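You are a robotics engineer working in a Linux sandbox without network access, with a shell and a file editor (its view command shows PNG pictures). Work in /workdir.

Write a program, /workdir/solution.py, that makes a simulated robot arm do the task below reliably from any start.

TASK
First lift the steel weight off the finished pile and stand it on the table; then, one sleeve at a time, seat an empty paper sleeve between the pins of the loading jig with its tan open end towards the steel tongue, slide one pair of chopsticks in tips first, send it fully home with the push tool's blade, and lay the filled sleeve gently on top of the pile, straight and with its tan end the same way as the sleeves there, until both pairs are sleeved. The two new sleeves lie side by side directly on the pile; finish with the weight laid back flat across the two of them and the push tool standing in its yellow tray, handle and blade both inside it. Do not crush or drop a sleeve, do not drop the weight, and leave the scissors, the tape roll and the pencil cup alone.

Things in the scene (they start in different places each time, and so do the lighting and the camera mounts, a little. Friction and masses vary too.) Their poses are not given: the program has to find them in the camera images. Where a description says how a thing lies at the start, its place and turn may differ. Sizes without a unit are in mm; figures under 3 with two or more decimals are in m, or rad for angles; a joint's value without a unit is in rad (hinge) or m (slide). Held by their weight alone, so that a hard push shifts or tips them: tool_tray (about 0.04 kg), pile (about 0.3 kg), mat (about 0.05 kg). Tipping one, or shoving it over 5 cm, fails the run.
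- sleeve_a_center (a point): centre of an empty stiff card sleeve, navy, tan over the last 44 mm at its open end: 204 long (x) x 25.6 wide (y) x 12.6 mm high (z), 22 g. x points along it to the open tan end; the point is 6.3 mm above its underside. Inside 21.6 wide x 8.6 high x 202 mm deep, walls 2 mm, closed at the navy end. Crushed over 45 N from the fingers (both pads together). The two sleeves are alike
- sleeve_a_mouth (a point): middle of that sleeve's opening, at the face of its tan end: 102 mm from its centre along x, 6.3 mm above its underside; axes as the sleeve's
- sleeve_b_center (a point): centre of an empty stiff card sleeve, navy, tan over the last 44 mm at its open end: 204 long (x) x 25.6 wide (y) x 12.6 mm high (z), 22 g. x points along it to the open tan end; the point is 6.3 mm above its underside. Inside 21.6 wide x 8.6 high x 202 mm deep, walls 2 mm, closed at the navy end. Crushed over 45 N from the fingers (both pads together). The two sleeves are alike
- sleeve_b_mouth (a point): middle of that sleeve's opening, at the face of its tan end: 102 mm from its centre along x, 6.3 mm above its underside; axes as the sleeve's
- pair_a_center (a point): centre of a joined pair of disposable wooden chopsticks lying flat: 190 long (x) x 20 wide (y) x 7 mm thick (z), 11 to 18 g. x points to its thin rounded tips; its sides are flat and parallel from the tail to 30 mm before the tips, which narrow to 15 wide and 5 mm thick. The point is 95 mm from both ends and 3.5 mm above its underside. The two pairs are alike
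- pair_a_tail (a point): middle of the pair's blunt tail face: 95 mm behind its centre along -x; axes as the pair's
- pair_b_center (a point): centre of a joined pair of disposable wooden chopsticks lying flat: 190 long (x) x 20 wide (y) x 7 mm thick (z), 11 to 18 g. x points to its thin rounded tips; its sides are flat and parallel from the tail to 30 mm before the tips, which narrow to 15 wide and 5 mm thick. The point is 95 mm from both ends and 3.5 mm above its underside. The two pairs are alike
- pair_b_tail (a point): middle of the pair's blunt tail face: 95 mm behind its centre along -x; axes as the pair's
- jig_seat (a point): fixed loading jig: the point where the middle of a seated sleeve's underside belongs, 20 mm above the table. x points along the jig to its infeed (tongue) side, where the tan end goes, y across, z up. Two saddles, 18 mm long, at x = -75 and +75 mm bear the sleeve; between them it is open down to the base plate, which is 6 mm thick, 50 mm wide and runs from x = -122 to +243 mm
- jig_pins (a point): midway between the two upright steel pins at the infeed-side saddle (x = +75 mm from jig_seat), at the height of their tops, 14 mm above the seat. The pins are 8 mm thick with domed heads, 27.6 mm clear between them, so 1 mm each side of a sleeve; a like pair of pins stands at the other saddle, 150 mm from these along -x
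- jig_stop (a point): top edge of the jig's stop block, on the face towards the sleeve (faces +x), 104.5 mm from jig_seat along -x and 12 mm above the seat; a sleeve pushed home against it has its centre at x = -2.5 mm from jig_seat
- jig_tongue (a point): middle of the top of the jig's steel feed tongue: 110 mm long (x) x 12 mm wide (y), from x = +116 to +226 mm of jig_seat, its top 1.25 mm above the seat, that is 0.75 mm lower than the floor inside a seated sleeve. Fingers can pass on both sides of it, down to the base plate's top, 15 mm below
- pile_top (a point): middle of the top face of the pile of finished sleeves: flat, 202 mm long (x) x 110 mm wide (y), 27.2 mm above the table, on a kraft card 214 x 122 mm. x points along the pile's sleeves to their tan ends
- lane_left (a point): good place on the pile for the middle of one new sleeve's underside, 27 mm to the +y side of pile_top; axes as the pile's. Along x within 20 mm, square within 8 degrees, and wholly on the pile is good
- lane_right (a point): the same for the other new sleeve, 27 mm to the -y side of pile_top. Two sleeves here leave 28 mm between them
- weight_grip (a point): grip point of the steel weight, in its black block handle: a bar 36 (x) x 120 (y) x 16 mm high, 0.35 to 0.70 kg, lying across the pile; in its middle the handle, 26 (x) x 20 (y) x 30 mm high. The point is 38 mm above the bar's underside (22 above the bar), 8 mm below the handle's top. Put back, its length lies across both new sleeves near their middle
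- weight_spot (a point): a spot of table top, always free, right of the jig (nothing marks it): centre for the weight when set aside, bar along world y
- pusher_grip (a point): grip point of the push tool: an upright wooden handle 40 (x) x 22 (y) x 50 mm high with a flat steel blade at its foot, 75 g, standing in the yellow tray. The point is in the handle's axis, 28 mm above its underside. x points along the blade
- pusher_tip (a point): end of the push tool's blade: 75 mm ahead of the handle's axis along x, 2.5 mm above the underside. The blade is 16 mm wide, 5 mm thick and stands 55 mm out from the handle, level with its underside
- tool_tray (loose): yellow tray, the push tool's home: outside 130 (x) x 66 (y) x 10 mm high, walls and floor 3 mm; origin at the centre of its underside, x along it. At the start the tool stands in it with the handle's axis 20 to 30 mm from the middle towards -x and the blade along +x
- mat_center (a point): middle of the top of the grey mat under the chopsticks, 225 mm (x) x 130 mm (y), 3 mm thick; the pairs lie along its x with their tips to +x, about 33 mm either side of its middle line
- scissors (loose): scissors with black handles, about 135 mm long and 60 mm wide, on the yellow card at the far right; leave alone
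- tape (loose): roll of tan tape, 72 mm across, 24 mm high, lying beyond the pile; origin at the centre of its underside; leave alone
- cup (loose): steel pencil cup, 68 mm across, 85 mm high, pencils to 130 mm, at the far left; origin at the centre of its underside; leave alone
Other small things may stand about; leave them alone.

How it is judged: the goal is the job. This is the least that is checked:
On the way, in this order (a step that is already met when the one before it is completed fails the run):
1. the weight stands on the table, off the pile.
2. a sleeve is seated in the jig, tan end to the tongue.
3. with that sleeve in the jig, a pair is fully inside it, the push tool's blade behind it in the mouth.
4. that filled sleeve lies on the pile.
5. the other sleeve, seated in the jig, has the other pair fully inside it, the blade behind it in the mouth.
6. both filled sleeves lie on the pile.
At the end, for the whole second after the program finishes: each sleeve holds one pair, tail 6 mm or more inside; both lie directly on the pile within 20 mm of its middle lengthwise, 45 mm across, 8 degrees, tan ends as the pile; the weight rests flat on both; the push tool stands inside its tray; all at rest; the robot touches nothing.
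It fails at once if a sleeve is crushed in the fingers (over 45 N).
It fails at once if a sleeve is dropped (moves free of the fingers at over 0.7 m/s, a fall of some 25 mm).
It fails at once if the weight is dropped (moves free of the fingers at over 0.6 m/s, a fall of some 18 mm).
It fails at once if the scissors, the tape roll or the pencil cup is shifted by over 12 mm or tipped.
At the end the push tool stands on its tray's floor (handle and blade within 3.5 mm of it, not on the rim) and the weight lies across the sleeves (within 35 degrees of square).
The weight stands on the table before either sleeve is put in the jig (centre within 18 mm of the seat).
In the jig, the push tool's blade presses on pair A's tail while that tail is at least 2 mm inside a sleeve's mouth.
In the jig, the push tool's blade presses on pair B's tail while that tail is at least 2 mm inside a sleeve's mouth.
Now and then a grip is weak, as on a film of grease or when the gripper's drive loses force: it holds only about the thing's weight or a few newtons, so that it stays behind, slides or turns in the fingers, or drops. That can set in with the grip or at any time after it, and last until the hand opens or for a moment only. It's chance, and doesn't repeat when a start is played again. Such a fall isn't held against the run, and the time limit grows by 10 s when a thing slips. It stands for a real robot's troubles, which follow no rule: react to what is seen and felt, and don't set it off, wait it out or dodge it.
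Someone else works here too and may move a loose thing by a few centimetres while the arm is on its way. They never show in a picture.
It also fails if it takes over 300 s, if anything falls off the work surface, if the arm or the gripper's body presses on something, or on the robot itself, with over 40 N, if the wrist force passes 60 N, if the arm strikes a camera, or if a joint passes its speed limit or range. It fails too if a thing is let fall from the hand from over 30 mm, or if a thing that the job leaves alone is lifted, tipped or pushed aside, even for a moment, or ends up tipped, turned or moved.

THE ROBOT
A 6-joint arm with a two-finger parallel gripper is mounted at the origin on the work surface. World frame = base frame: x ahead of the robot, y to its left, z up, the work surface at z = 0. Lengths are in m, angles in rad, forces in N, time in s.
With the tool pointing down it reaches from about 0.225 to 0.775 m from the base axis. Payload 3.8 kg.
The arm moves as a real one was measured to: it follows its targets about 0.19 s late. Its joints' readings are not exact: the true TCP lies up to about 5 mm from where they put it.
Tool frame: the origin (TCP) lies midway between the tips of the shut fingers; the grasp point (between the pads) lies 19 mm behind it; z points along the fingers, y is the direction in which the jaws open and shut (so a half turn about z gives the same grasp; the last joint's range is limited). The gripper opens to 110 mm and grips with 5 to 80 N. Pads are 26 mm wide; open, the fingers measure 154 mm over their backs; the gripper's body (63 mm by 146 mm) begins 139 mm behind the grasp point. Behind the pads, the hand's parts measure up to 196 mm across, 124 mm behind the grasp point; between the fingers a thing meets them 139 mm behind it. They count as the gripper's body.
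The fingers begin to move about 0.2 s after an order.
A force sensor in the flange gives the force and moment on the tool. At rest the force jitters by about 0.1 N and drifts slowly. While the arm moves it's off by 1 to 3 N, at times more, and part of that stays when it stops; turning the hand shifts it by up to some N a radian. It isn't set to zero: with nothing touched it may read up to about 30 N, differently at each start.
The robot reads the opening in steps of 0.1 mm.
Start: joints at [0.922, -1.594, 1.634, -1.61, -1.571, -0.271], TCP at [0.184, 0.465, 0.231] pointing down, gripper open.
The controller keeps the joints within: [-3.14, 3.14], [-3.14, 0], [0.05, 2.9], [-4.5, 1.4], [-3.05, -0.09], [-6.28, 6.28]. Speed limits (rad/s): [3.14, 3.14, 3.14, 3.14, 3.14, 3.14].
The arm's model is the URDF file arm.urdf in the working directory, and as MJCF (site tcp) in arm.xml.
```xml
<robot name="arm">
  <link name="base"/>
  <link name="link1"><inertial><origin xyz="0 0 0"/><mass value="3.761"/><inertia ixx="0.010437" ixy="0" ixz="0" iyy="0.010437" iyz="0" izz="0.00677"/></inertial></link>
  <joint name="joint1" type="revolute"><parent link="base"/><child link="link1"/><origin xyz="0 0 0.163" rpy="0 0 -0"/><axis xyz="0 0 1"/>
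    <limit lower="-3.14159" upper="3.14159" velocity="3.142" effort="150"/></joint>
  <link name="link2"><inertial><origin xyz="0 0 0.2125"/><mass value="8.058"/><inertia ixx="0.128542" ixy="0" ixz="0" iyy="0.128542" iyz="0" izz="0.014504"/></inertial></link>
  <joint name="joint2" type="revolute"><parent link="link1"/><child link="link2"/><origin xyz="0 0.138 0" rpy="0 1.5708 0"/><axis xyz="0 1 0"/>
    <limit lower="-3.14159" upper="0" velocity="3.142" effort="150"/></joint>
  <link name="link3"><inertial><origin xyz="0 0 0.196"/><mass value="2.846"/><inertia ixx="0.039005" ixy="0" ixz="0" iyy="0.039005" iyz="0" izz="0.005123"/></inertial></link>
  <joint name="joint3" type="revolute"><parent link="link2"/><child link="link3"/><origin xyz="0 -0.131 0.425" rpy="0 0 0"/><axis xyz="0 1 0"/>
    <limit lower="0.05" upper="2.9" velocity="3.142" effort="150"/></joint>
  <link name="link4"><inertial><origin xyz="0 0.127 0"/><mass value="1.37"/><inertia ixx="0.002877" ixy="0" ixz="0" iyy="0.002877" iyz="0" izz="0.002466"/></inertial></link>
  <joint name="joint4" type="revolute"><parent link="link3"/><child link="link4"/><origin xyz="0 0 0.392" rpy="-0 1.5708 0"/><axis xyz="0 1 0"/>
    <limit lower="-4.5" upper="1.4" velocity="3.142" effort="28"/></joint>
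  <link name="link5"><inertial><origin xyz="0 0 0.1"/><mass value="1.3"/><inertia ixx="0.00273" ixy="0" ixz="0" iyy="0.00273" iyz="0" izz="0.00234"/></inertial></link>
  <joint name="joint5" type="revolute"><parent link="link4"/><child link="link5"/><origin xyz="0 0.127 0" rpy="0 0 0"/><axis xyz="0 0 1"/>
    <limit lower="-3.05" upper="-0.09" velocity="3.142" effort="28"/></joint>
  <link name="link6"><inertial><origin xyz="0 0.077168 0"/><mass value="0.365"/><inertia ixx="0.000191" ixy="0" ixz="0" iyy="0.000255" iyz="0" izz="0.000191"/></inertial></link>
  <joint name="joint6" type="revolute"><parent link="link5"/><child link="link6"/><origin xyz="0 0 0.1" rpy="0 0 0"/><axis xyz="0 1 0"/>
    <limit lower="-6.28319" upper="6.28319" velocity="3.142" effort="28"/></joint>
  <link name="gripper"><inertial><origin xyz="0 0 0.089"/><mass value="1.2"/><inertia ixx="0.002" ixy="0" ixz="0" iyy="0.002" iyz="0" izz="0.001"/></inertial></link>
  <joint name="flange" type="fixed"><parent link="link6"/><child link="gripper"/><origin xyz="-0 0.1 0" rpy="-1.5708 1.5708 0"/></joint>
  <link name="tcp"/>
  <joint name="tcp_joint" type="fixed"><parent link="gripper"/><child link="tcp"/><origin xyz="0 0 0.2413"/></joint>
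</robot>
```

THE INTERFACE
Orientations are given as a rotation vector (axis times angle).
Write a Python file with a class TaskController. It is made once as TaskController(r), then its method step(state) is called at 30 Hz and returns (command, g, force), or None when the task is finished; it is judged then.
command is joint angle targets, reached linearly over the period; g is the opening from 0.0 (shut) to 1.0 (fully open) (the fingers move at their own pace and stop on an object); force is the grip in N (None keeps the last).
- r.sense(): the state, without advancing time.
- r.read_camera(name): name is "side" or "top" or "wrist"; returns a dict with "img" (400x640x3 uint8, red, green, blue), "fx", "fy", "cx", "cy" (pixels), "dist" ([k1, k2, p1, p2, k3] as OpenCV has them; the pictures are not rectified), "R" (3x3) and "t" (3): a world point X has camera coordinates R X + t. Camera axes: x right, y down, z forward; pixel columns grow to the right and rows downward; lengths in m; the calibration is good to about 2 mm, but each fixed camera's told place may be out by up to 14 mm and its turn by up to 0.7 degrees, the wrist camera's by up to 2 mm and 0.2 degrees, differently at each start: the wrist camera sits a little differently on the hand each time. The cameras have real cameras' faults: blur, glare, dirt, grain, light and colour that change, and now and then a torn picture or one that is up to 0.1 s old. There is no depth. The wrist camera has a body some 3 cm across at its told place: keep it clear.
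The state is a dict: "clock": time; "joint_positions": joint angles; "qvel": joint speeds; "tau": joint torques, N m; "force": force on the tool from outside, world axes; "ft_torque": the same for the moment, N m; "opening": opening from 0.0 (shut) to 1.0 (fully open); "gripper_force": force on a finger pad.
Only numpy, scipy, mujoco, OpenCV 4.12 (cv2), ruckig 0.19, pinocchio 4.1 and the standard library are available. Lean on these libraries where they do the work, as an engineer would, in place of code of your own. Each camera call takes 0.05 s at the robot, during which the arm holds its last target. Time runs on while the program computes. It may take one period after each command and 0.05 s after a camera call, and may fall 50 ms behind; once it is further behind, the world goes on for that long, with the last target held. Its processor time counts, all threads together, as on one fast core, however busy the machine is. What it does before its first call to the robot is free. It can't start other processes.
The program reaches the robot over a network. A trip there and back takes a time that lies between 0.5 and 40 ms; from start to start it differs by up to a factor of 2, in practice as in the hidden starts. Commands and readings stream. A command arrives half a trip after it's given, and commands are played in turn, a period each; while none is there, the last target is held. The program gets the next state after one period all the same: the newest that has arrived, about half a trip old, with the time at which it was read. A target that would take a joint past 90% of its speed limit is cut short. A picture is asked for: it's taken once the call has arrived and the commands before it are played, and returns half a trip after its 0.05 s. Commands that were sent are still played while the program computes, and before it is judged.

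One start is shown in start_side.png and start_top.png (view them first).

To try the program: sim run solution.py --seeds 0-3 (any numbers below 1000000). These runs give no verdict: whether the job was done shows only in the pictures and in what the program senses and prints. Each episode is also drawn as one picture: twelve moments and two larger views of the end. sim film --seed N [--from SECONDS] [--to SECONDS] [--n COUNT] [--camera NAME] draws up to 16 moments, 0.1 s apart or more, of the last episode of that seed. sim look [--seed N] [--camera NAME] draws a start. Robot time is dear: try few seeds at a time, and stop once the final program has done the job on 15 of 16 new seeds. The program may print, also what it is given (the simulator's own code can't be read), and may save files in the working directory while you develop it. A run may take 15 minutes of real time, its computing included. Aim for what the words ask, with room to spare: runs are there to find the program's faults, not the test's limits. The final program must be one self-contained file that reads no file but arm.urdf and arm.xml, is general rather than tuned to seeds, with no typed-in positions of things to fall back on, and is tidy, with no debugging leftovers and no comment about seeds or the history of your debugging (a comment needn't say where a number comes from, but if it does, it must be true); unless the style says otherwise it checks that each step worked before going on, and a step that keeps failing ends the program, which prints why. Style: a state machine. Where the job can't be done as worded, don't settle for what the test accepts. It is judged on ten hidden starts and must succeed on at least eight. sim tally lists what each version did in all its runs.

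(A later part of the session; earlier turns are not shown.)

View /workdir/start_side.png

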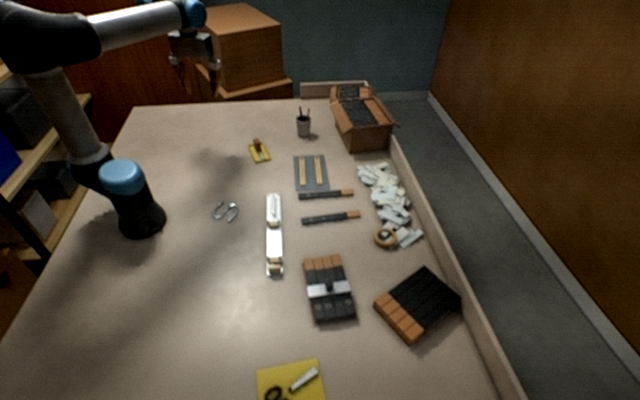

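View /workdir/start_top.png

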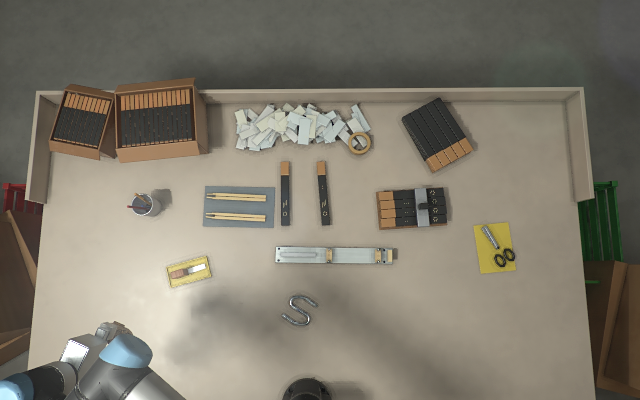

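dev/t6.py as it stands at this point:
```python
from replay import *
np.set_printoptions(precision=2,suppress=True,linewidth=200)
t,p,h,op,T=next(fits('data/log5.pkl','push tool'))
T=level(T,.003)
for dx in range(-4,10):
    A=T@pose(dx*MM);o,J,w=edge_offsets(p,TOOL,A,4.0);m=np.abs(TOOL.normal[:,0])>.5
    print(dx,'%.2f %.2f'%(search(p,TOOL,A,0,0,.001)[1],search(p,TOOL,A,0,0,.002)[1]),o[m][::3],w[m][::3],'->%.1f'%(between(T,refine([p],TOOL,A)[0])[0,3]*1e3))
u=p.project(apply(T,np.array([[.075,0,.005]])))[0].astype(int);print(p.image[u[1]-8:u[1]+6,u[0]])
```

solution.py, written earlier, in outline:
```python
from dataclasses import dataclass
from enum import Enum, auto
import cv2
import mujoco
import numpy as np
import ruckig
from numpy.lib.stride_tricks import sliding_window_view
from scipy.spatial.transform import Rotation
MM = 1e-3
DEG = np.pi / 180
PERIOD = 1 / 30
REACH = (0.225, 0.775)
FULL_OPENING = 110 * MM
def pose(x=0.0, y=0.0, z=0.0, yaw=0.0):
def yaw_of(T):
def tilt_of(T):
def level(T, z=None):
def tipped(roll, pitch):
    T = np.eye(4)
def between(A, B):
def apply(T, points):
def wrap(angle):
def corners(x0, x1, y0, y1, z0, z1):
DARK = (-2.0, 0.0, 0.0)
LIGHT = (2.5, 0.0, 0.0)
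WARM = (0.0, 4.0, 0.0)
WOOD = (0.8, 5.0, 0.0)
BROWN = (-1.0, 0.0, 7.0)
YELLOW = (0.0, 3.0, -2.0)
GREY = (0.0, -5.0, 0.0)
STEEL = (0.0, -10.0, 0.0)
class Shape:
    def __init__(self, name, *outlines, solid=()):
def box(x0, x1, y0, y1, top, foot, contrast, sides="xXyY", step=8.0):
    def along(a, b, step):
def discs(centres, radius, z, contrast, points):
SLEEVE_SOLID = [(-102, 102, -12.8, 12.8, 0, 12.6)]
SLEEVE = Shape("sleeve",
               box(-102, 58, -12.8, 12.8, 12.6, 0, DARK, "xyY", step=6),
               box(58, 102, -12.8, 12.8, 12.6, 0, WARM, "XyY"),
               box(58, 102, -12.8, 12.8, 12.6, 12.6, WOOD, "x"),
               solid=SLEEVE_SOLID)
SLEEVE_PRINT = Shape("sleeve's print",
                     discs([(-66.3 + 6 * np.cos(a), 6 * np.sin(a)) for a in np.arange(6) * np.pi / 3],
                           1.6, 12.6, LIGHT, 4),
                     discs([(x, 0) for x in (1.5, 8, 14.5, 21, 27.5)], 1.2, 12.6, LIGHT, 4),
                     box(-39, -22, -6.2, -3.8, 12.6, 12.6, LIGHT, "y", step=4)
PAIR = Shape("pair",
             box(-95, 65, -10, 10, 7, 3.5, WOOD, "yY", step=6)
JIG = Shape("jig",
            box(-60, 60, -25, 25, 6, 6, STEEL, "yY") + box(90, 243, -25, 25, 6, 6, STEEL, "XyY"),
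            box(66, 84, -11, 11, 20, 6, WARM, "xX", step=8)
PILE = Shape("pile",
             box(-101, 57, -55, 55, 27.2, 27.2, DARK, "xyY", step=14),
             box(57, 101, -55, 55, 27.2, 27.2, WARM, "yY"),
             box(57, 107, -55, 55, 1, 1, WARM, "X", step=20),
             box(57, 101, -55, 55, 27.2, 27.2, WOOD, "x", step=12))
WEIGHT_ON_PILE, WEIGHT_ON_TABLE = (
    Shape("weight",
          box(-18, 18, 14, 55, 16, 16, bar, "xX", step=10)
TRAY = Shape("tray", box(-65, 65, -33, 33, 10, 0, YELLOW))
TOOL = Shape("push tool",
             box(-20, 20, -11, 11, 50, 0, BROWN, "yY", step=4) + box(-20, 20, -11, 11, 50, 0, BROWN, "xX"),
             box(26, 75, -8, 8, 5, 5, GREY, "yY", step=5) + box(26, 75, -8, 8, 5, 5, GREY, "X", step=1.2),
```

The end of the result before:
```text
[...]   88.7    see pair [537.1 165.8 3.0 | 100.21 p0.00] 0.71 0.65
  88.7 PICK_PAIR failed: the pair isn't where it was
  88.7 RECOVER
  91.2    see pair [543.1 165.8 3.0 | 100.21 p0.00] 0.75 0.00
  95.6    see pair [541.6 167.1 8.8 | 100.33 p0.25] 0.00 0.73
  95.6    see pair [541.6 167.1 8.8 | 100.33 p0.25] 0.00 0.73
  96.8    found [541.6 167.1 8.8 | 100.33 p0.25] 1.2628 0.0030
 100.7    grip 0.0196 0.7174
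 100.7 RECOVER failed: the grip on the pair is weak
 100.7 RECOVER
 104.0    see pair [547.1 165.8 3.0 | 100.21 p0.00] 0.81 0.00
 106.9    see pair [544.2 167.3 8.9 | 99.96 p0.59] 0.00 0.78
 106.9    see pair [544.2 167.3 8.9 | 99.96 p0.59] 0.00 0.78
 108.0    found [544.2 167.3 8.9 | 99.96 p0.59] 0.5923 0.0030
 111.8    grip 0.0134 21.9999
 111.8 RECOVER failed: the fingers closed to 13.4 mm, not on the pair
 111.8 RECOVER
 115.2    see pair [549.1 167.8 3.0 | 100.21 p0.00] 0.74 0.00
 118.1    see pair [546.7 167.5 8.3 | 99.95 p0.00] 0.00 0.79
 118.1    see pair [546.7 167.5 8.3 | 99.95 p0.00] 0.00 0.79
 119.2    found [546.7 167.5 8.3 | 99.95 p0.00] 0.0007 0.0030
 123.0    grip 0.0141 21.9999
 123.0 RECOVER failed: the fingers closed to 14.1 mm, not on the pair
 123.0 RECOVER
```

```bash
cd /workdir && python3 dev/show.py data/log101.pkl pics 44 65 2; cat dev/show.py dev/replay.py; grep -E "PICK_PAIR|INSERT|RECOVER" data/final_100.txt | sed -n 6,40p
```

View /tmp/a.png

```text
import pickle,sys,cv2,numpy as np
def load(f):
    f=open(f,'rb');R=[]
    while 1:
        try:R.append(pickle.load(f))
        except Exception:return R
        r=R[-1]
        if r[0]=='pic' and r[2]['hidden'].ndim==1:
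            r[2]['hidden']=np.unpackbits(r[2]['hidden']).reshape(400,640);r[2]['image']=np.pad(r[2]['image'],((0,100),(0,0),(0,0)))
def rows(R): return np.vstack([r[1] for r in R if r[0]=='rows'])
if __name__=='__main__':
    R=load(sys.argv[1]);cmd=sys.argv[2] if len(sys.argv)>2 else 'txt'
    t0,t1=(float(sys.argv[3]),float(sys.argv[4])) if len(sys.argv)>4 else (0,999)
    if cmd=='txt':
        for r in R:
            if r[0]=='txt' and t0<=r[1]<=t1: print('%6.1f %s'%r[1:])
    if cmd=='rows':
        A=rows(R);k=int(sys.argv[5]) if len(sys.argv)>5 else 1;A=A[(A[:,0]>=t0)&(A[:,0]<=t1)];z=A[0,9:15]
        for a in A[::k]: print('%.2f p %.1f %.1f %.2f tg %.1f %.1f %.2f F %5.1f %5.1f %5.1f M %5.2f %5.2f %5.2f o %.1f g %.1f'%(a[0],*a[1:4]*1e3,*a[5:8]*1e3,*(a[9:15]-z),a[15]*1e3,a[16]))
    if cmd=='pics':
        I=[];cur=None;sc=float(sys.argv[5]) if len(sys.argv)>5 else 1.5
        for r in R:
            if r[0]=='pic':
                cur=None
                if t0<=r[1]<=t1:
                    im=r[2]['image'];im=((im/max(np.percentile(im,97),1)).clip(0,1)**.8*255).astype(np.uint8)[:,:,::-1]
                    cur=cv2.resize(im,None,fx=sc,fy=sc,interpolation=cv2.INTER_CUBIC);I.append(cur);n=0
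                    cv2.putText(cur,'%.1f'%r[1],(int(205*sc),int(10*sc)),0,.5,(255,0,0),1)
            if r[0]=='fit' and cur is not None:
                for u in r[4]: cv2.circle(cur,tuple(np.round(((u+.5)*sc-.5)*16).astype(int)),12,(0,0,255),-1,cv2.LINE_AA,4)
                n+=1;cv2.putText(cur,'%s %.2f %.2f'%(r[2],r[5],r[6]),(int(205*sc),int(10*sc)+15*n),0,.45,(255,0,0),1)
        I=[i[:int(292*sc),int(200*sc):int(440*sc)] for i in I];w=max(1,int(2000/(240*sc)));w=min(w,len(I))
        while len(I)%w: I.append(I[0]*0)
        cv2.imwrite('/tmp/a.png',np.vstack([np.hstack(I[i:i+w]) for i in range(0,len(I),w)]))
import sys,glob;sys.path[:0]=['.','dev']
from solution import *
from show import load
def mk(d):
    p=Picture([dict(img=d['image'],R=d['R'],t=d['t'],fx=d['focal'][0],fy=d['focal'][1],cx=d['centre'][0],cy=d['centre'][1],dist=d['dist'])]*3);p.hidden=d['hidden'];return p
def fits(f,name):
    for r in load(f):
        if r[0]=='pic': cur=r
        if r[0]=='fit' and r[2]==name and r[1]>1: yield r[1],mk(cur[2]),cur[3],cur[4],r[3]
def fmt(a): return '[%.1f %.1f %.1f | %.2f]'%(*(a[:3,3]*1e3),yaw_of(a)/DEG)
if __name__=='__main__':
  for f in sorted(glob.glob('data/r_*')):
    print(f)
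    for t,p,h,o,T in fits(f,'pair'):
        res=[locate(p,PAIR,level(T)@pose(.003,0,0,y),.03 if o>.03 else .012,.03) for y in (0,np.pi)]
        print('%.1f o%.0f'%(t,o*1e3),*['%s %.2f %.2f (%.2f)  '%(fmt(between(level(h),a)),b,c,search(p,PAIR,a,.002,0,.001)[1]) for a,b,c in res])
     128.3 s  PICK_PAIR
     135.0 s  INSERT_PAIR
      41.5 s  PICK_PAIR
      57.0 s  PICK_PAIR failed: the pair isn't where it was
      57.0 s  RECOVER
      65.1 s  PICK_PAIR
      78.8 s  PICK_PAIR failed: the pair isn't where it was
      78.8 s  RECOVER
      86.9 s  PICK_PAIR
     101.4 s  INSERT_PAIR
     114.3 s  INSERT_PAIR failed: the pair didn't go in
     114.3 s  RECOVER
     131.7 s  PICK_PAIR
     138.7 s  PICK_PAIR failed: the pair has shifted in the fingers
     138.7 s  RECOVER
     143.5 s  PICK_PAIR
     150.7 s  PICK_PAIR failed: the pair has shifted in the fingers
     150.7 s  RECOVER
     155.6 s  PICK_PAIR
     170.8 s  PICK_PAIR failed: the pair has shifted in the fingers
     170.8 s  giving up: PICK_PAIR keeps failing
      43.2 s  PICK_PAIR
      51.5 s  INSERT_PAIR
     123.4 s  PICK_PAIR
     131.8 s  INSERT_PAIR
      43.4 s  PICK_PAIR
      51.8 s  INSERT_PAIR
     123.9 s  PICK_PAIR
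     132.3 s  INSERT_PAIR
```

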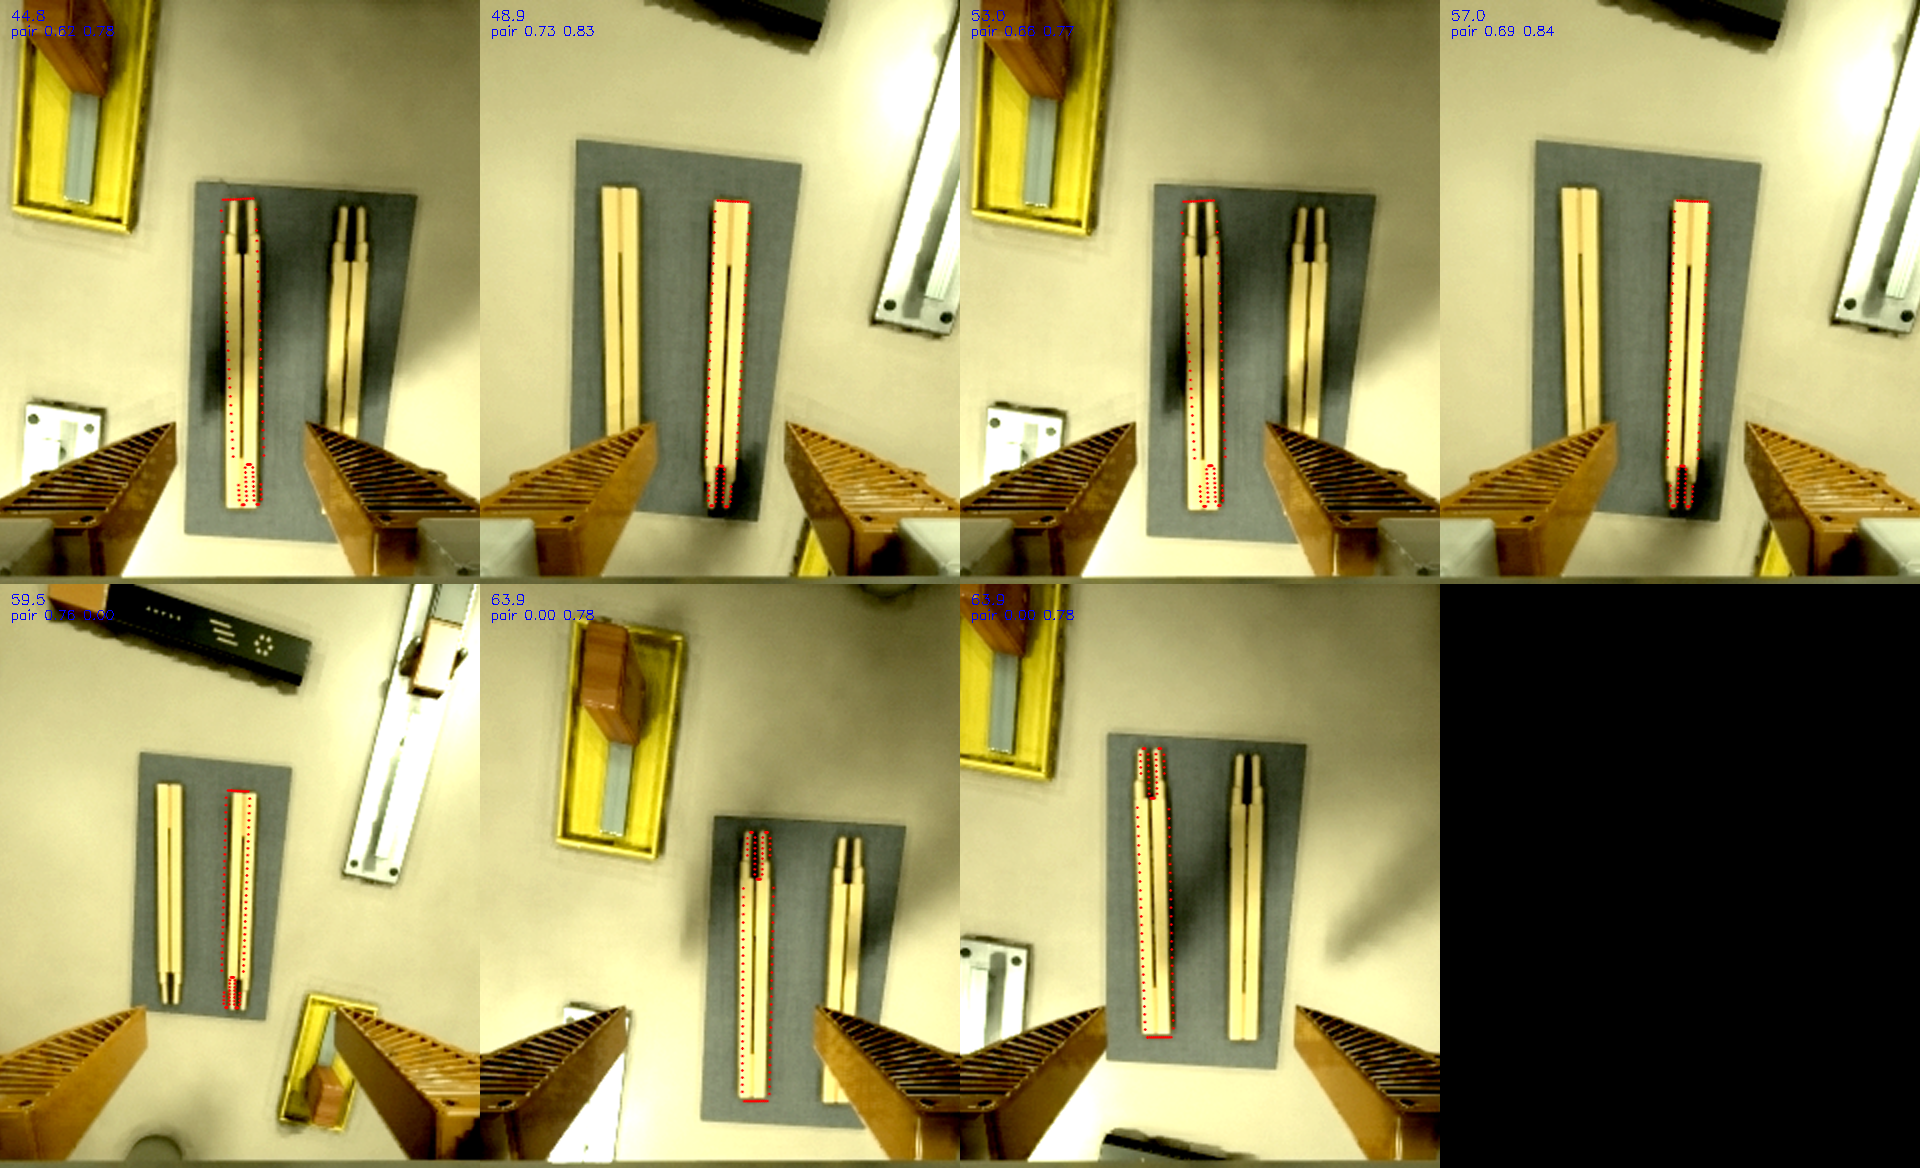

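```bash
cd /workdir && sed -i "s/from solution import/from master import/" dev/replay.py && cat > dev/t6.py <<'P'
import sys;sys.path[:0]=['.','dev']
from replay import *
out=[]
for f,k in (('data/log101.pkl',0),('data/log101.pkl',1),('data/log12.pkl',0)):
    t,p,h,o,T=list(fits(f,'pair'))[k]
    im=p.image; print(np.median(im[80:280:4,120:520:4].reshape(-1,3),axis=0))
    u=p.project(apply(T,np.array([[0,0,.007]])))[0].astype(int); print(im[u[1],u[0]-16:u[0]+16].T)
    v=shadow_free(p.linear); 
    ch=[im[:,:,::-1]]+[cv2.cvtColor(np.clip(128+c*s,0,255).astype(np.uint8),cv2.COLOR_GRAY2BGR) for c,s in ((v[...,0],100),(v[...,1],400),(v@np.array(WOOD),50))]
    out.append(np.hstack([cv2.resize(c[70:280,270:400],None,fx=3,fy=3,interpolation=0) for c in ch]))
cv2.imwrite('/tmp/a.png',np.vstack(out))
P
python3 dev/t6.py
```

View /tmp/a.png

```text
[99. 93. 56.]
[[  3   3   3   1   1   0   0   2  60  74  75  78  79  80  71  26  29  89
  100 103 104 103 101  87  29  13  15  29  35  38  42  43]
 [  6   6   5   2   2   0   0   0  52  64  64  67  67  68  60  15  19  78
   87  89  92  91  91  79  23  10  15  30  37  41  46  47]
 [  0   0   0   0   0   0   0   0  21  25  21  21  21  25  21   0   0  35
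   38  38  38  38  43  41   0   0   2  19  26  27  33  34]]
[93. 89. 55.]
[[ 43  41  42  39  38  26  18  23  72 123 127 128 129 129 125  78  15  84
  133 137 137 137 137 129  74  37  31  38  41  42  43  42]
 [ 46  44  43  42  41  27  18  19  64 111 112 113 115 115 112  67   5  72
  120 123 121 123 123 119  67  34  31  39  43  44  46  44]
 [ 33  30  30  29  29  14   2   0  26  62  55  52  52  55  58  19   0  23
   63  60  58  58  62  67  29   7  14  25  30  31  31  31]]
[63. 60. 50.]
[[ 35  34  33  31  29  29  21  22  37  87 103 104 104 104 103  93  50  48
  101 112 112 111 111 108 100  46  22  17  25  23  27  26]
 [ 39  39  37  35  34  33  23  23  34  80  92  93  92  93  92  84  41  39
   91 100  99  99  99  97  92  42  22  19  29  27  31  30]
 [ 42  42  41  38  37  34  23  18  21  58  63  60  58  59  60  55  14  13
   60  67  64  63  63  66  67  27  17  18  30  30  34  33]]
```

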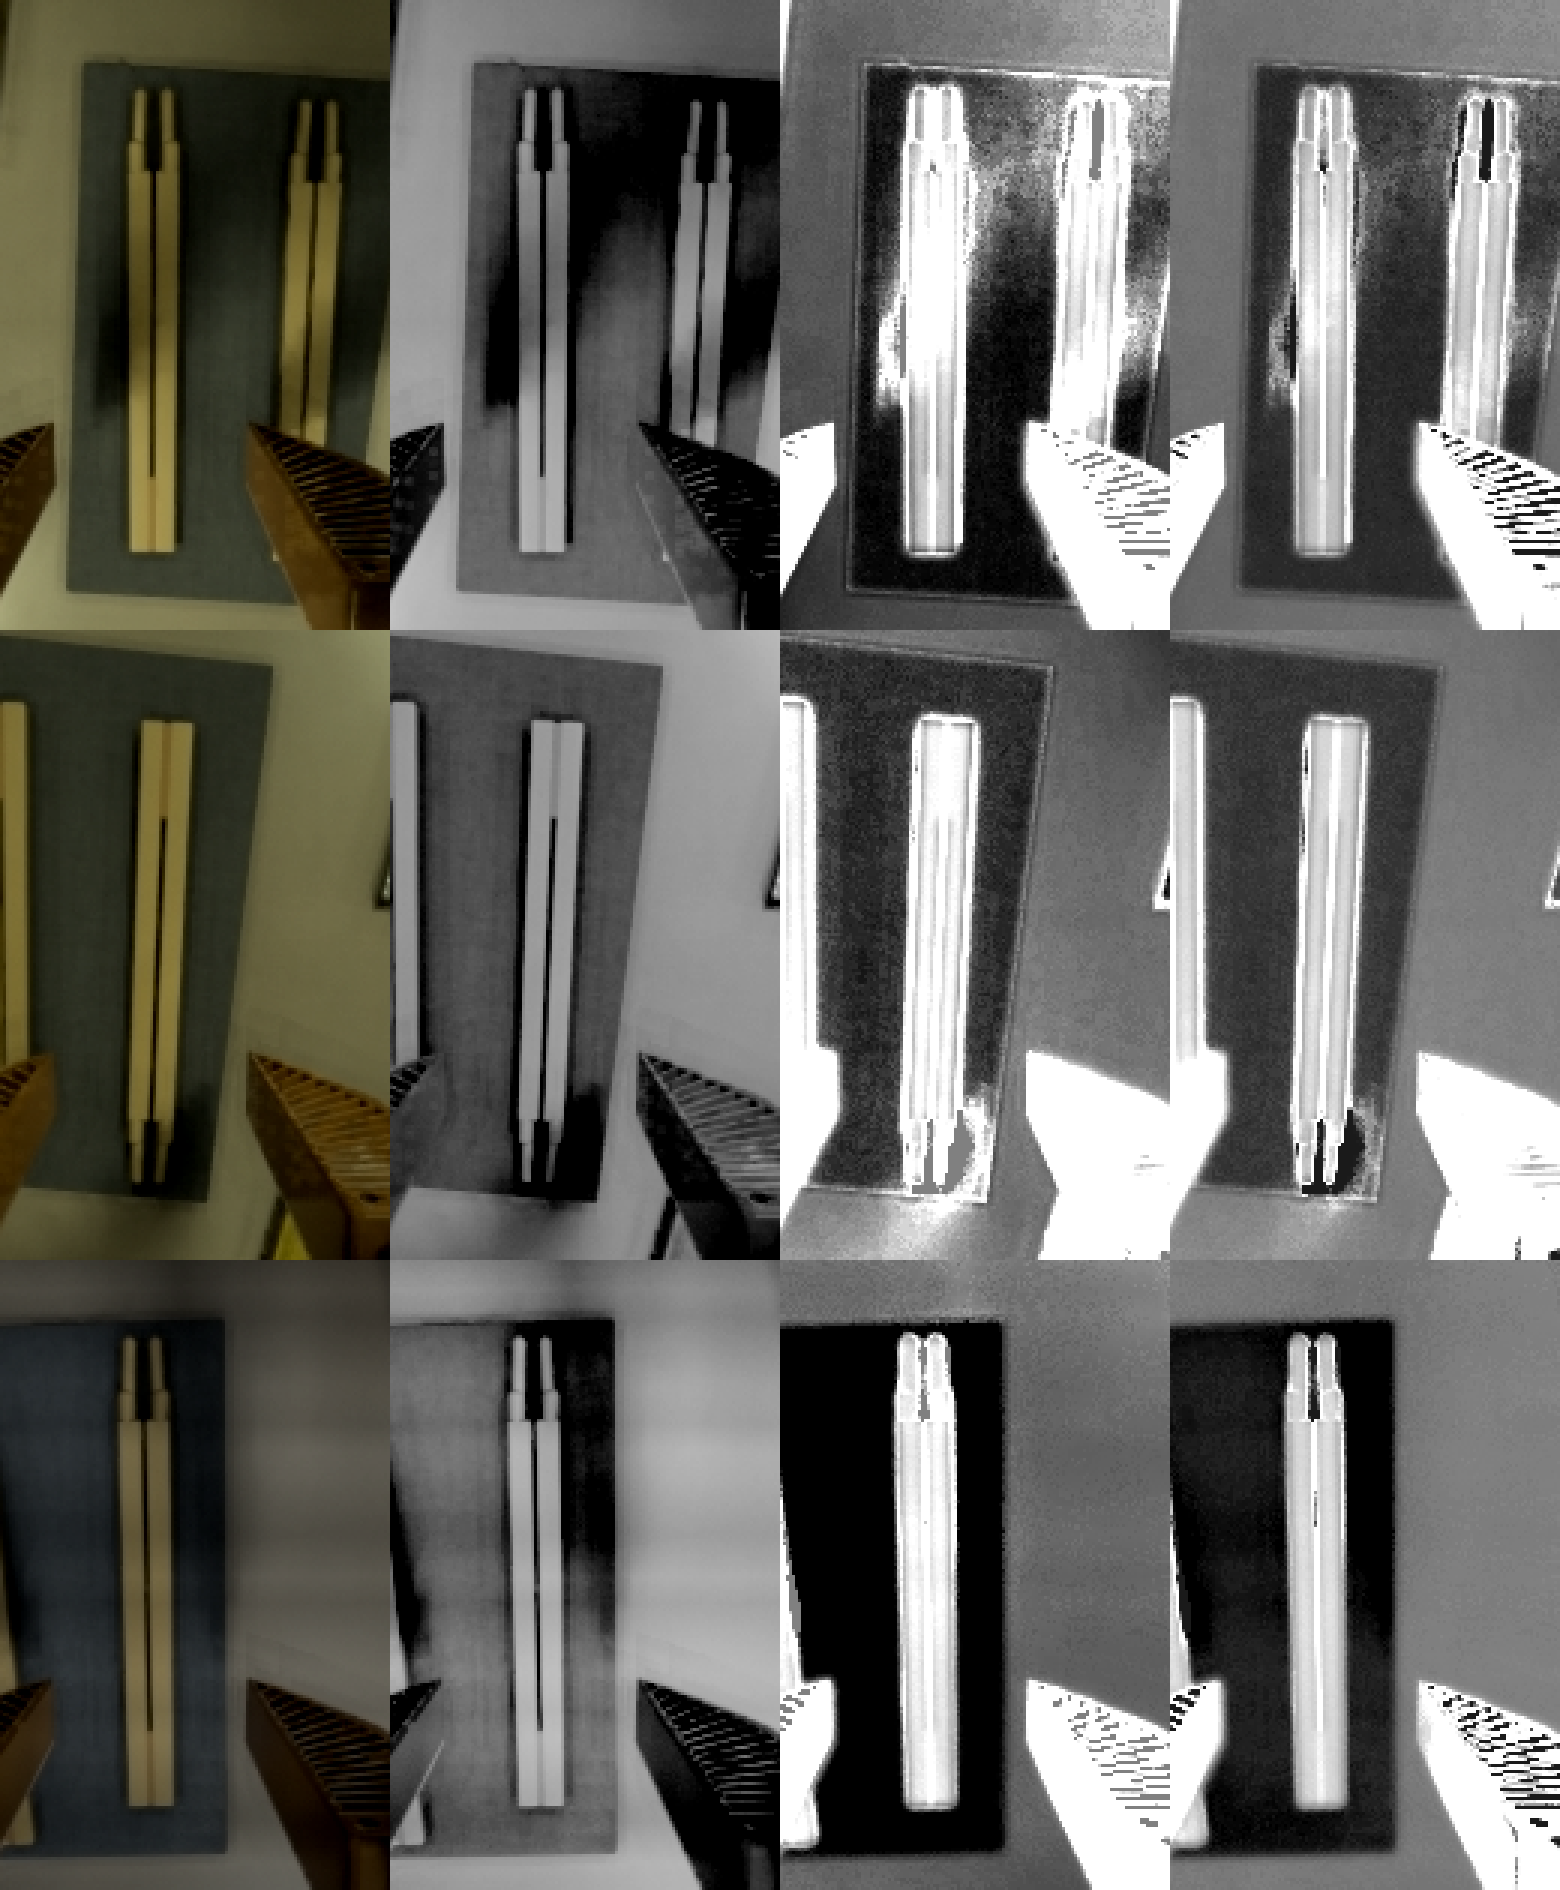

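```bash
cd /workdir && ls -la data/*.pkl | wc -l; cat > dev/collect.py <<'P'
import sys,pickle,glob;sys.path[:0]=['.','dev']
from replay import *
S=[]
for f in sorted(glob.glob('data/log*.pkl')):
    seed=int(f[8:-4]); state=''
    for r in load(f):
        if r[0]=='txt' and r[2].isupper(): state=r[2]
        if r[0]=='pic': cur=r
        if r[0]=='fit' and r[1]>1 and state not in('RECOVER','SURVEY'):
            S.append(dict(seed=seed,t=r[1],state=state,name=r[2],T=r[3],pic=cur[2],hand=cur[3],o=cur[4],score=r[5],sup=r[6]))
pickle.dump(S,open('data/all.bin','wb'))
from collections import Counter
print(Counter((s['name'],s['state']) for s in S))
for seed in sorted({s['seed'] for s in S}):
    print(seed,[tuple(np.median(s['pic']['image'][80:280:4,120:520:4].reshape(-1,3),axis=0).astype(int).tolist()) for s in S if s['seed']==seed][::9])
P
python3 dev/collect.py
```

```text
16
Counter({('sleeve', 'PICK_SLEEVE'): 112, ('pair', 'PICK_PAIR'): 64, ('push tool', 'PICK_TOOL'): 62, ('sleeve', 'SEAT_SLEEVE'): 51, ('tray', 'RETURN_TOOL'): 48, ('pair', 'INSERT_PAIR'): 46, ('jig', 'MEASURE_JIG'): 42, ('weight', 'LIFT_WEIGHT'): 25, ('push tool', 'RETURN_TOOL'): 24, ('sleeve', 'INSERT_PAIR'): 23, ('pile', 'STACK_SLEEVE'): 22, ("sleeve's print", 'STACK_SLEEVE'): 18, ("sleeve's print", 'INSPECT_PILE'): 18, ('weight', 'PARK_WEIGHT'): 12, ('weight', 'FETCH_WEIGHT'): 11, ('pile', 'INSPECT_PILE'): 9, ('pile', 'REPLACE_WEIGHT'): 9, ('weight', 'REPLACE_WEIGHT'): 8, ("sleeve's print", 'PICK_SLEEVE'): 3})
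2 [(108, 99, 71), (115, 106, 79), (113, 104, 71), (100, 92, 63), (104, 96, 68), (105, 97, 68), (108, 101, 70)]
3 [(100, 89, 79), (80, 74, 70), (70, 70, 68), (71, 72, 70), (70, 70, 68), (101, 88, 75)]
4 [(115, 112, 89), (105, 101, 79), (87, 87, 66), (101, 99, 75), (87, 87, 66), (105, 96, 75)]
5 [(83, 68, 58), (83, 70, 59), (79, 66, 55), (71, 56, 51), (86, 71, 60), (74, 62, 51), (84, 70, 59)]
6 [(96, 93, 86), (101, 100, 89), (96, 95, 86), (105, 104, 96), (95, 92, 83), (100, 99, 88)]
7 [(82, 92, 76), (80, 93, 78), (78, 91, 79), (76, 89, 78), (82, 92, 79), (74, 87, 78), (79, 89, 74)]
8 [(119, 108, 97), (105, 93, 84), (104, 92, 82), (119, 108, 97), (103, 91, 80), (107, 96, 86), (120, 108, 97)]
9 [(107, 99, 88), (121, 107, 96), (99, 88, 80), (108, 99, 88), (101, 92, 87), (101, 92, 83), (109, 100, 92)]
11 [(117, 119, 97), (115, 112, 91), (100, 101, 79), (113, 112, 91), (108, 109, 88), (119, 119, 97)]
12 [(71, 66, 58), (63, 60, 50), (58, 55, 46), (63, 60, 52), (56, 55, 46), (72, 67, 59)]
13 [(117, 112, 99), (115, 108, 96), (111, 105, 92), (119, 112, 99), (109, 104, 92), (120, 115, 101)]
101 [(105, 101, 66), (100, 95, 60)]
```

```bash
cd /workdir && cat > dev/ev.py <<'P'
import os;os.environ['OMP_NUM_THREADS']=os.environ['OPENBLAS_NUM_THREADS']='1'
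import sys,pickle;sys.path[:0]=['.','dev']
import master as M
from replay import *
from multiprocessing import Pool
cv2.setNumThreads(1)
S=pickle.load(open('data/all.bin','rb'))
def cast(im,k):
    if k==0: return im
    t=np.median(im[80:280:4,120:520:4].reshape(-1,3),axis=0)
    want={1:np.array([100,93,52.]),2:np.array([62,72,88.]),3:np.array([150,125,100.])}[k]
    b={1:14,2:10,3:0}[k]
    return np.clip(im*((want+b)/t)-b,0,255).astype(np.uint8)
def shape_of(s):
    n=s['name']
    if n=='weight': return M.WEIGHT_ON_PILE if s['T'][2,3]>.02 else M.WEIGHT_ON_TABLE
    return {x.name:x for x in (M.SLEEVE,M.SLEEVE_PRINT,M.PAIR,M.JIG,M.PILE,M.TRAY,M.TOOL)}[n]
def one(a):
    i,k=a;s=S[i];d=dict(s['pic']);d['image']=cast(d['image'],k);p=mk(d);sh=shape_of(s)
    rng=np.random.default_rng(i);T0=s['T']
    held=s['o']<.03
    g=T0@pose(*rng.uniform(-.004,.004,2),0,0 if held else rng.uniform(-.03,.03))
    T,sc,su=M.locate(p,sh,g,.008 if held else .012,0 if held else 4*DEG)
    e=between(T0,T);m=np.nan
    if s['name']=='pair' and T0[2,3]<.01:
        _,a,b=M.locate(p,sh,g@pose(yaw=np.pi),.03,.1);m=sc+su-a-b
    return e[0,3]*1e3,e[1,3]*1e3,yaw_of(e)/DEG,sc,su,m
def key(s): return s['name']+(' held' if s['o']<.03 and s['name'] in('pair','sleeve','push tool') and not(s['name']=='sleeve' and s['state']=='INSERT_PAIR') else ' jig' if s['name'] in('pair','sleeve') and s['T'][2,3]>.015 else '')
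def run(names=None,casts=(0,1,2,3)):
    idx=[i for i,s in enumerate(S) if s['seed']!=101 and s['score']>.3 and s['sup']>.4 and (not names or s['name'] in names)]
    with Pool(4) as P: R={k:np.array(P.map(one,[(i,k) for i in idx])) for k in casts}
    K=np.array([key(S[i]) for i in idx])
    for n in sorted(set(K)):
        print('%-15s'%n,*['| %2d/%2d x%.1f y%.2f s%.2f u%.2f%s'%(((abs(r[:,0])>3)|(abs(r[:,1])>1)|(abs(r[:,2])>1)|(r[:,3]<.3)|(r[:,4]<.4)).sum(),len(r),np.percentile(abs(r[:,0]),90),np.percentile(abs(r[:,1]),90),r[:,3].min(),r[:,4].min(),'' if np.isnan(r[:,5]).all() else ' m%.2f'%np.nanmin(r[:,5])) for r in (R[k][K==n] for k in casts)])
    for i,s in enumerate(S):
        if s['seed']==101 and s['name']=='pair': print('  101',np.round(one((i,0)),2))
    return idx,R
def floor_variant(f):
    def sf(v):
        b=np.maximum(v[...,:1],0)+.08
        return np.concatenate([np.log(b),v[...,1:]/np.maximum(b,f)],-1)
    return sf
if __name__=='__main__':
    for f in (0,.5,.8):
        print('floor',f);M.shadow_free=floor_variant(f);run()
P
time python3 dev/ev.py
```

```text
floor 0
jig             |  0/39 x0.0 y0.01 s0.64 u0.71 |  1/39 x0.5 y0.24 s0.69 u0.72 |  1/39 x0.2 y0.50 s0.50 u0.60 |  0/39 x0.2 y0.12 s0.67 u0.71
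pair            |  0/28 x0.0 y0.01 s0.76 u0.69 m0.22 |  1/28 x1.0 y0.54 s0.66 u0.64 m0.10 |  0/28 x0.6 y0.13 s0.87 u0.70 m0.33 |  0/28 x0.6 y0.11 s0.75 u0.74 m0.26
pair held       |  1/49 x0.1 y0.02 s0.52 u0.69 |  9/49 x3.4 y0.76 s0.58 u0.75 |  5/49 x1.3 y0.31 s0.75 u0.73 |  2/49 x0.2 y0.12 s0.52 u0.68
pair jig        |  0/25 x0.4 y0.05 s0.41 u0.75 |  2/25 x1.2 y0.47 s0.51 u0.76 |  3/25 x3.1 y0.39 s0.30 u0.68 |  0/25 x0.4 y0.15 s0.55 u0.76
pile            |  1/40 x0.1 y0.00 s0.53 u0.43 |  3/40 x2.6 y0.20 s0.60 u0.54 |  4/40 x2.7 y0.16 s0.59 u0.48 |  2/40 x0.1 y0.01 s0.53 u0.43
push tool       |  0/58 x0.3 y0.19 s0.62 u0.85 |  0/58 x0.4 y0.29 s0.72 u0.77 |  1/58 x0.3 y0.29 s0.65 u0.81 |  0/58 x0.3 y0.23 s0.63 u0.80
push tool held  |  0/28 x0.4 y0.28 s0.50 u0.84 |  6/28 x0.5 y2.08 s0.60 u0.81 |  4/28 x0.5 y1.93 s0.53 u0.77 |  0/28 x0.4 y0.38 s0.51 u0.82
sleeve          |  0/33 x0.0 y0.01 s0.63 u0.70 |  2/33 x0.5 y0.46 s0.69 u0.56 |  2/33 x0.5 y0.59 s0.69 u0.53 |  2/33 x0.1 y0.02 s0.63 u0.57
sleeve held     |  0/77 x0.0 y0.00 s0.45 u0.54 |  0/77 x0.2 y0.18 s0.48 u0.58 |  0/77 x0.2 y0.10 s0.48 u0.53 |  0/77 x0.0 y0.05 s0.45 u0.54
sleeve jig      |  1/72 x0.0 y0.01 s0.58 u0.72 |  6/72 x2.0 y0.18 s0.65 u0.67 |  3/72 x1.1 y0.12 s0.61 u0.63 |  1/72 x0.1 y0.03 s0.59 u0.71
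sleeve's print  |  0/39 x0.0 y0.00 s0.39 u0.88 |  0/39 x0.1 y0.02 s0.44 u0.88 |  0/39 x0.1 y0.02 s0.44 u0.86 |  0/39 x0.0 y0.00 s0.39 u0.88
tray            |  1/48 x0.2 y0.16 s0.50 u0.61 | 15/48 x3.1 y1.21 s0.55 u0.51 |  8/48 x1.6 y0.37 s0.55 u0.53 |  1/48 x0.3 y0.14 s0.50 u0.58
weight          |  1/53 x0.0 y0.00 s0.51 u0.60 |  0/53 x0.4 y0.13 s0.61 u0.63 |  3/53 x0.4 y0.16 s0.50 u0.57 |  0/53 x0.1 y0.02 s0.51 u0.57
  101 [-0.    0.    0.    0.64  0.78  0.17]
  101 [-0.    0.   -0.    0.72  0.83  0.26]
  101 [-0.45  0.66 -0.44  0.61  0.79  0.11]
  101 [-0.01  0.01  0.    0.72  0.83  0.25]
  101 [-0.04 -0.03  0.    0.61  0.78  0.11]
  101 [-1.61 -1.18  0.54  0.72  0.83  0.17]
  101 [ 0.01 -0.01  0.01  0.62  0.77  0.14]
  101 [ 0.82 -0.55  0.29  0.71  0.84  0.21]
floor 0.5
jig             |  0/39 x0.1 y0.07 s0.63 u0.71 |  1/39 x0.4 y0.28 s0.66 u0.72 |  2/39 x0.2 y0.55 s0.50 u0.58 |  0/39 x0.2 y0.12 s0.67 u0.71
pair            |  0/28 x0.3 y0.06 s0.83 u0.93 m0.48 |  0/28 x1.0 y0.36 s0.79 u0.84 m0.35 |  0/28 x0.5 y0.14 s0.87 u0.94 m0.45 |  0/28 x0.6 y0.09 s0.80 u0.93 m0.33
pair held       |  5/49 x1.2 y0.06 s0.71 u0.78 |  5/49 x1.6 y0.61 s0.71 u0.81 |  5/49 x1.5 y0.34 s0.75 u0.73 |  5/49 x1.2 y0.10 s0.71 u0.78
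pair jig        |  0/25 x0.5 y0.08 s0.41 u0.73 |  0/25 x1.0 y0.40 s0.51 u0.75 |  3/25 x3.1 y0.39 s0.30 u0.68 |  0/25 x0.5 y0.15 s0.55 u0.75
pile            |  2/40 x1.6 y0.05 s0.53 u0.46 |  3/40 x2.3 y0.19 s0.60 u0.44 |  2/40 x2.4 y0.16 s0.59 u0.47 |  2/40 x2.4 y0.06 s0.53 u0.47
push tool       |  0/58 x0.3 y0.22 s0.62 u0.87 |  2/58 x0.4 y0.38 s0.72 u0.80 |  2/58 x0.3 y0.28 s0.65 u0.81 |  0/58 x0.3 y0.28 s0.63 u0.84
push tool held  |  2/28 x0.4 y0.47 s0.50 u0.83 |  5/28 x0.4 y1.47 s0.60 u0.80 |  5/28 x0.6 y1.32 s0.53 u0.77 |  2/28 x0.4 y0.71 s0.50 u0.82
sleeve          |  1/33 x0.4 y0.04 s0.63 u0.76 |  2/33 x0.6 y0.22 s0.69 u0.72 |  2/33 x0.6 y0.53 s0.69 u0.71 |  2/33 x0.4 y0.05 s0.63 u0.71
sleeve held     |  0/77 x0.1 y0.01 s0.45 u0.54 |  0/77 x0.2 y0.18 s0.48 u0.58 |  0/77 x0.2 y0.10 s0.48 u0.53 |  0/77 x0.1 y0.05 s0.45 u0.54
sleeve jig      |  3/72 x0.5 y0.03 s0.58 u0.74 |  5/72 x1.0 y0.16 s0.65 u0.70 |  3/72 x0.9 y0.13 s0.61 u0.68 |  3/72 x0.6 y0.04 s0.59 u0.75
sleeve's print  |  0/39 x0.1 y0.01 s0.39 u0.97 |  0/39 x0.1 y0.02 s0.44 u0.88 |  0/39 x0.1 y0.03 s0.44 u0.88 |  0/39 x0.1 y0.01 s0.39 u0.95
tray            |  4/48 x0.5 y0.21 s0.50 u0.70 | 11/48 x2.7 y0.95 s0.41 u0.66 |  8/48 x2.7 y0.35 s0.48 u0.72 |  6/48 x1.6 y0.26 s0.50 u0.74
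weight          |  0/53 x0.0 y0.00 s0.51 u0.60 |  0/53 x0.4 y0.13 s0.61 u0.63 |  2/53 x0.2 y0.15 s0.50 u0.57 |  0/53 x0.0 y0.02 s0.51 u0.57
  101 [-0.09 -0.16  0.    0.68  0.8  -0.14]
  101 [ 0.02  0.04 -0.05  0.87  0.92  0.47]
  101 [-0.25 -0.69  0.23  0.67  0.7  -0.41]
  101 [ 0.   -0.03 -0.07  0.83  0.93  0.41]
  101 [-0.16 -0.42 -0.04  0.65  0.69 -0.28]
  101 [-1.55 -1.21  0.52  0.81  0.93  0.38]
  101 [-0.08 -0.23 -0.05  0.69  0.75 -0.27]
  101 [ 0.87 -0.55  0.25  0.87  0.95  0.45]
floor 0.8
jig             |  1/39 x0.2 y0.13 s0.63 u0.71 |  1/39 x0.4 y0.30 s0.63 u0.68 |  2/39 x0.2 y0.61 s0.51 u0.63 |  1/39 x0.2 y0.14 s0.67 u0.71
pair            |  0/28 x0.3 y0.06 s0.83 u0.91 m0.46 |  0/28 x1.3 y0.37 s0.82 u0.85 m0.32 |  0/28 x0.5 y0.13 s0.88 u0.89 m0.33 |  0/28 x0.6 y0.08 s0.82 u0.90 m0.34
pair held       |  5/49 x1.7 y0.07 s0.69 u0.83 |  6/49 x1.6 y0.67 s0.71 u0.84 |  5/49 x1.5 y0.36 s0.75 u0.80 |  5/49 x1.8 y0.19 s0.68 u0.81
pair jig        |  0/25 x0.9 y0.08 s0.41 u0.73 |  0/25 x0.9 y0.40 s0.51 u0.75 |  3/25 x2.6 y0.49 s0.30 u0.68 |  0/25 x0.9 y0.15 s0.55 u0.75
pile            |  2/40 x2.5 y0.05 s0.52 u0.48 |  3/40 x2.7 y0.19 s0.58 u0.44 |  2/40 x2.4 y0.16 s0.57 u0.47 |  2/40 x2.3 y0.05 s0.52 u0.49
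push tool       |  0/58 x0.3 y0.20 s0.61 u0.85 |  2/58 x0.4 y0.29 s0.71 u0.77 |  1/58 x0.3 y0.26 s0.64 u0.78 |  0/58 x0.3 y0.26 s0.62 u0.84
push tool held  |  4/28 x0.4 y1.46 s0.49 u0.82 |  5/28 x0.5 y1.31 s0.59 u0.80 |  4/28 x0.5 y1.63 s0.52 u0.79 |  4/28 x0.4 y1.50 s0.49 u0.80
sleeve          |  2/33 x0.5 y0.13 s0.63 u0.79 |  2/33 x0.6 y0.22 s0.70 u0.74 |  2/33 x0.6 y0.53 s0.69 u0.71 |  2/33 x0.4 y0.09 s0.64 u0.79
sleeve held     |  0/77 x0.1 y0.01 s0.44 u0.54 |  0/77 x0.2 y0.18 s0.48 u0.58 |  0/77 x0.2 y0.10 s0.48 u0.53 |  0/77 x0.1 y0.05 s0.45 u0.54
sleeve jig      |  3/72 x0.6 y0.03 s0.58 u0.77 |  5/72 x1.0 y0.16 s0.61 u0.69 |  2/72 x0.7 y0.12 s0.61 u0.62 |  3/72 x0.6 y0.04 s0.59 u0.75
sleeve's print  |  0/39 x0.1 y0.01 s0.39 u0.97 |  0/39 x0.1 y0.02 s0.44 u0.88 |  0/39 x0.1 y0.03 s0.44 u0.88 |  0/39 x0.1 y0.01 s0.39 u0.95
tray            |  6/48 x1.5 y0.20 s0.47 u0.73 | 14/48 x4.2 y0.99 s0.33 u0.70 |  6/48 x2.8 y0.38 s0.39 u0.50 |  6/48 x1.5 y0.24 s0.47 u0.73
weight          |  0/53 x0.0 y0.01 s0.51 u0.60 |  0/53 x0.4 y0.12 s0.61 u0.60 |  0/53 x0.2 y0.14 s0.50 u0.57 |  0/53 x0.1 y0.04 s0.51 u0.57
  101 [-0.22 -0.55 -0.45  0.68  0.64 -0.34]
  101 [ 0.01  0.04 -0.05  0.93  0.92  0.65]
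  101 [-0.38 -0.92 -0.18  0.65  0.67 -0.5 ]
  101 [ 0.   -0.02 -0.07  0.9   0.93  0.59]
  101 [-0.22 -0.78 -0.6   0.65  0.73 -0.26]
  101 [-1.56 -1.21  0.52  0.89  0.92  0.62]
  101 [-0.3  -0.67 -0.54  0.66  0.74 -0.34]
  101 [ 3.43 -0.52  0.25  0.94  0.93  0.63]

real	0m35.208s
user	2m1.572s
sys	0m5.886s
```

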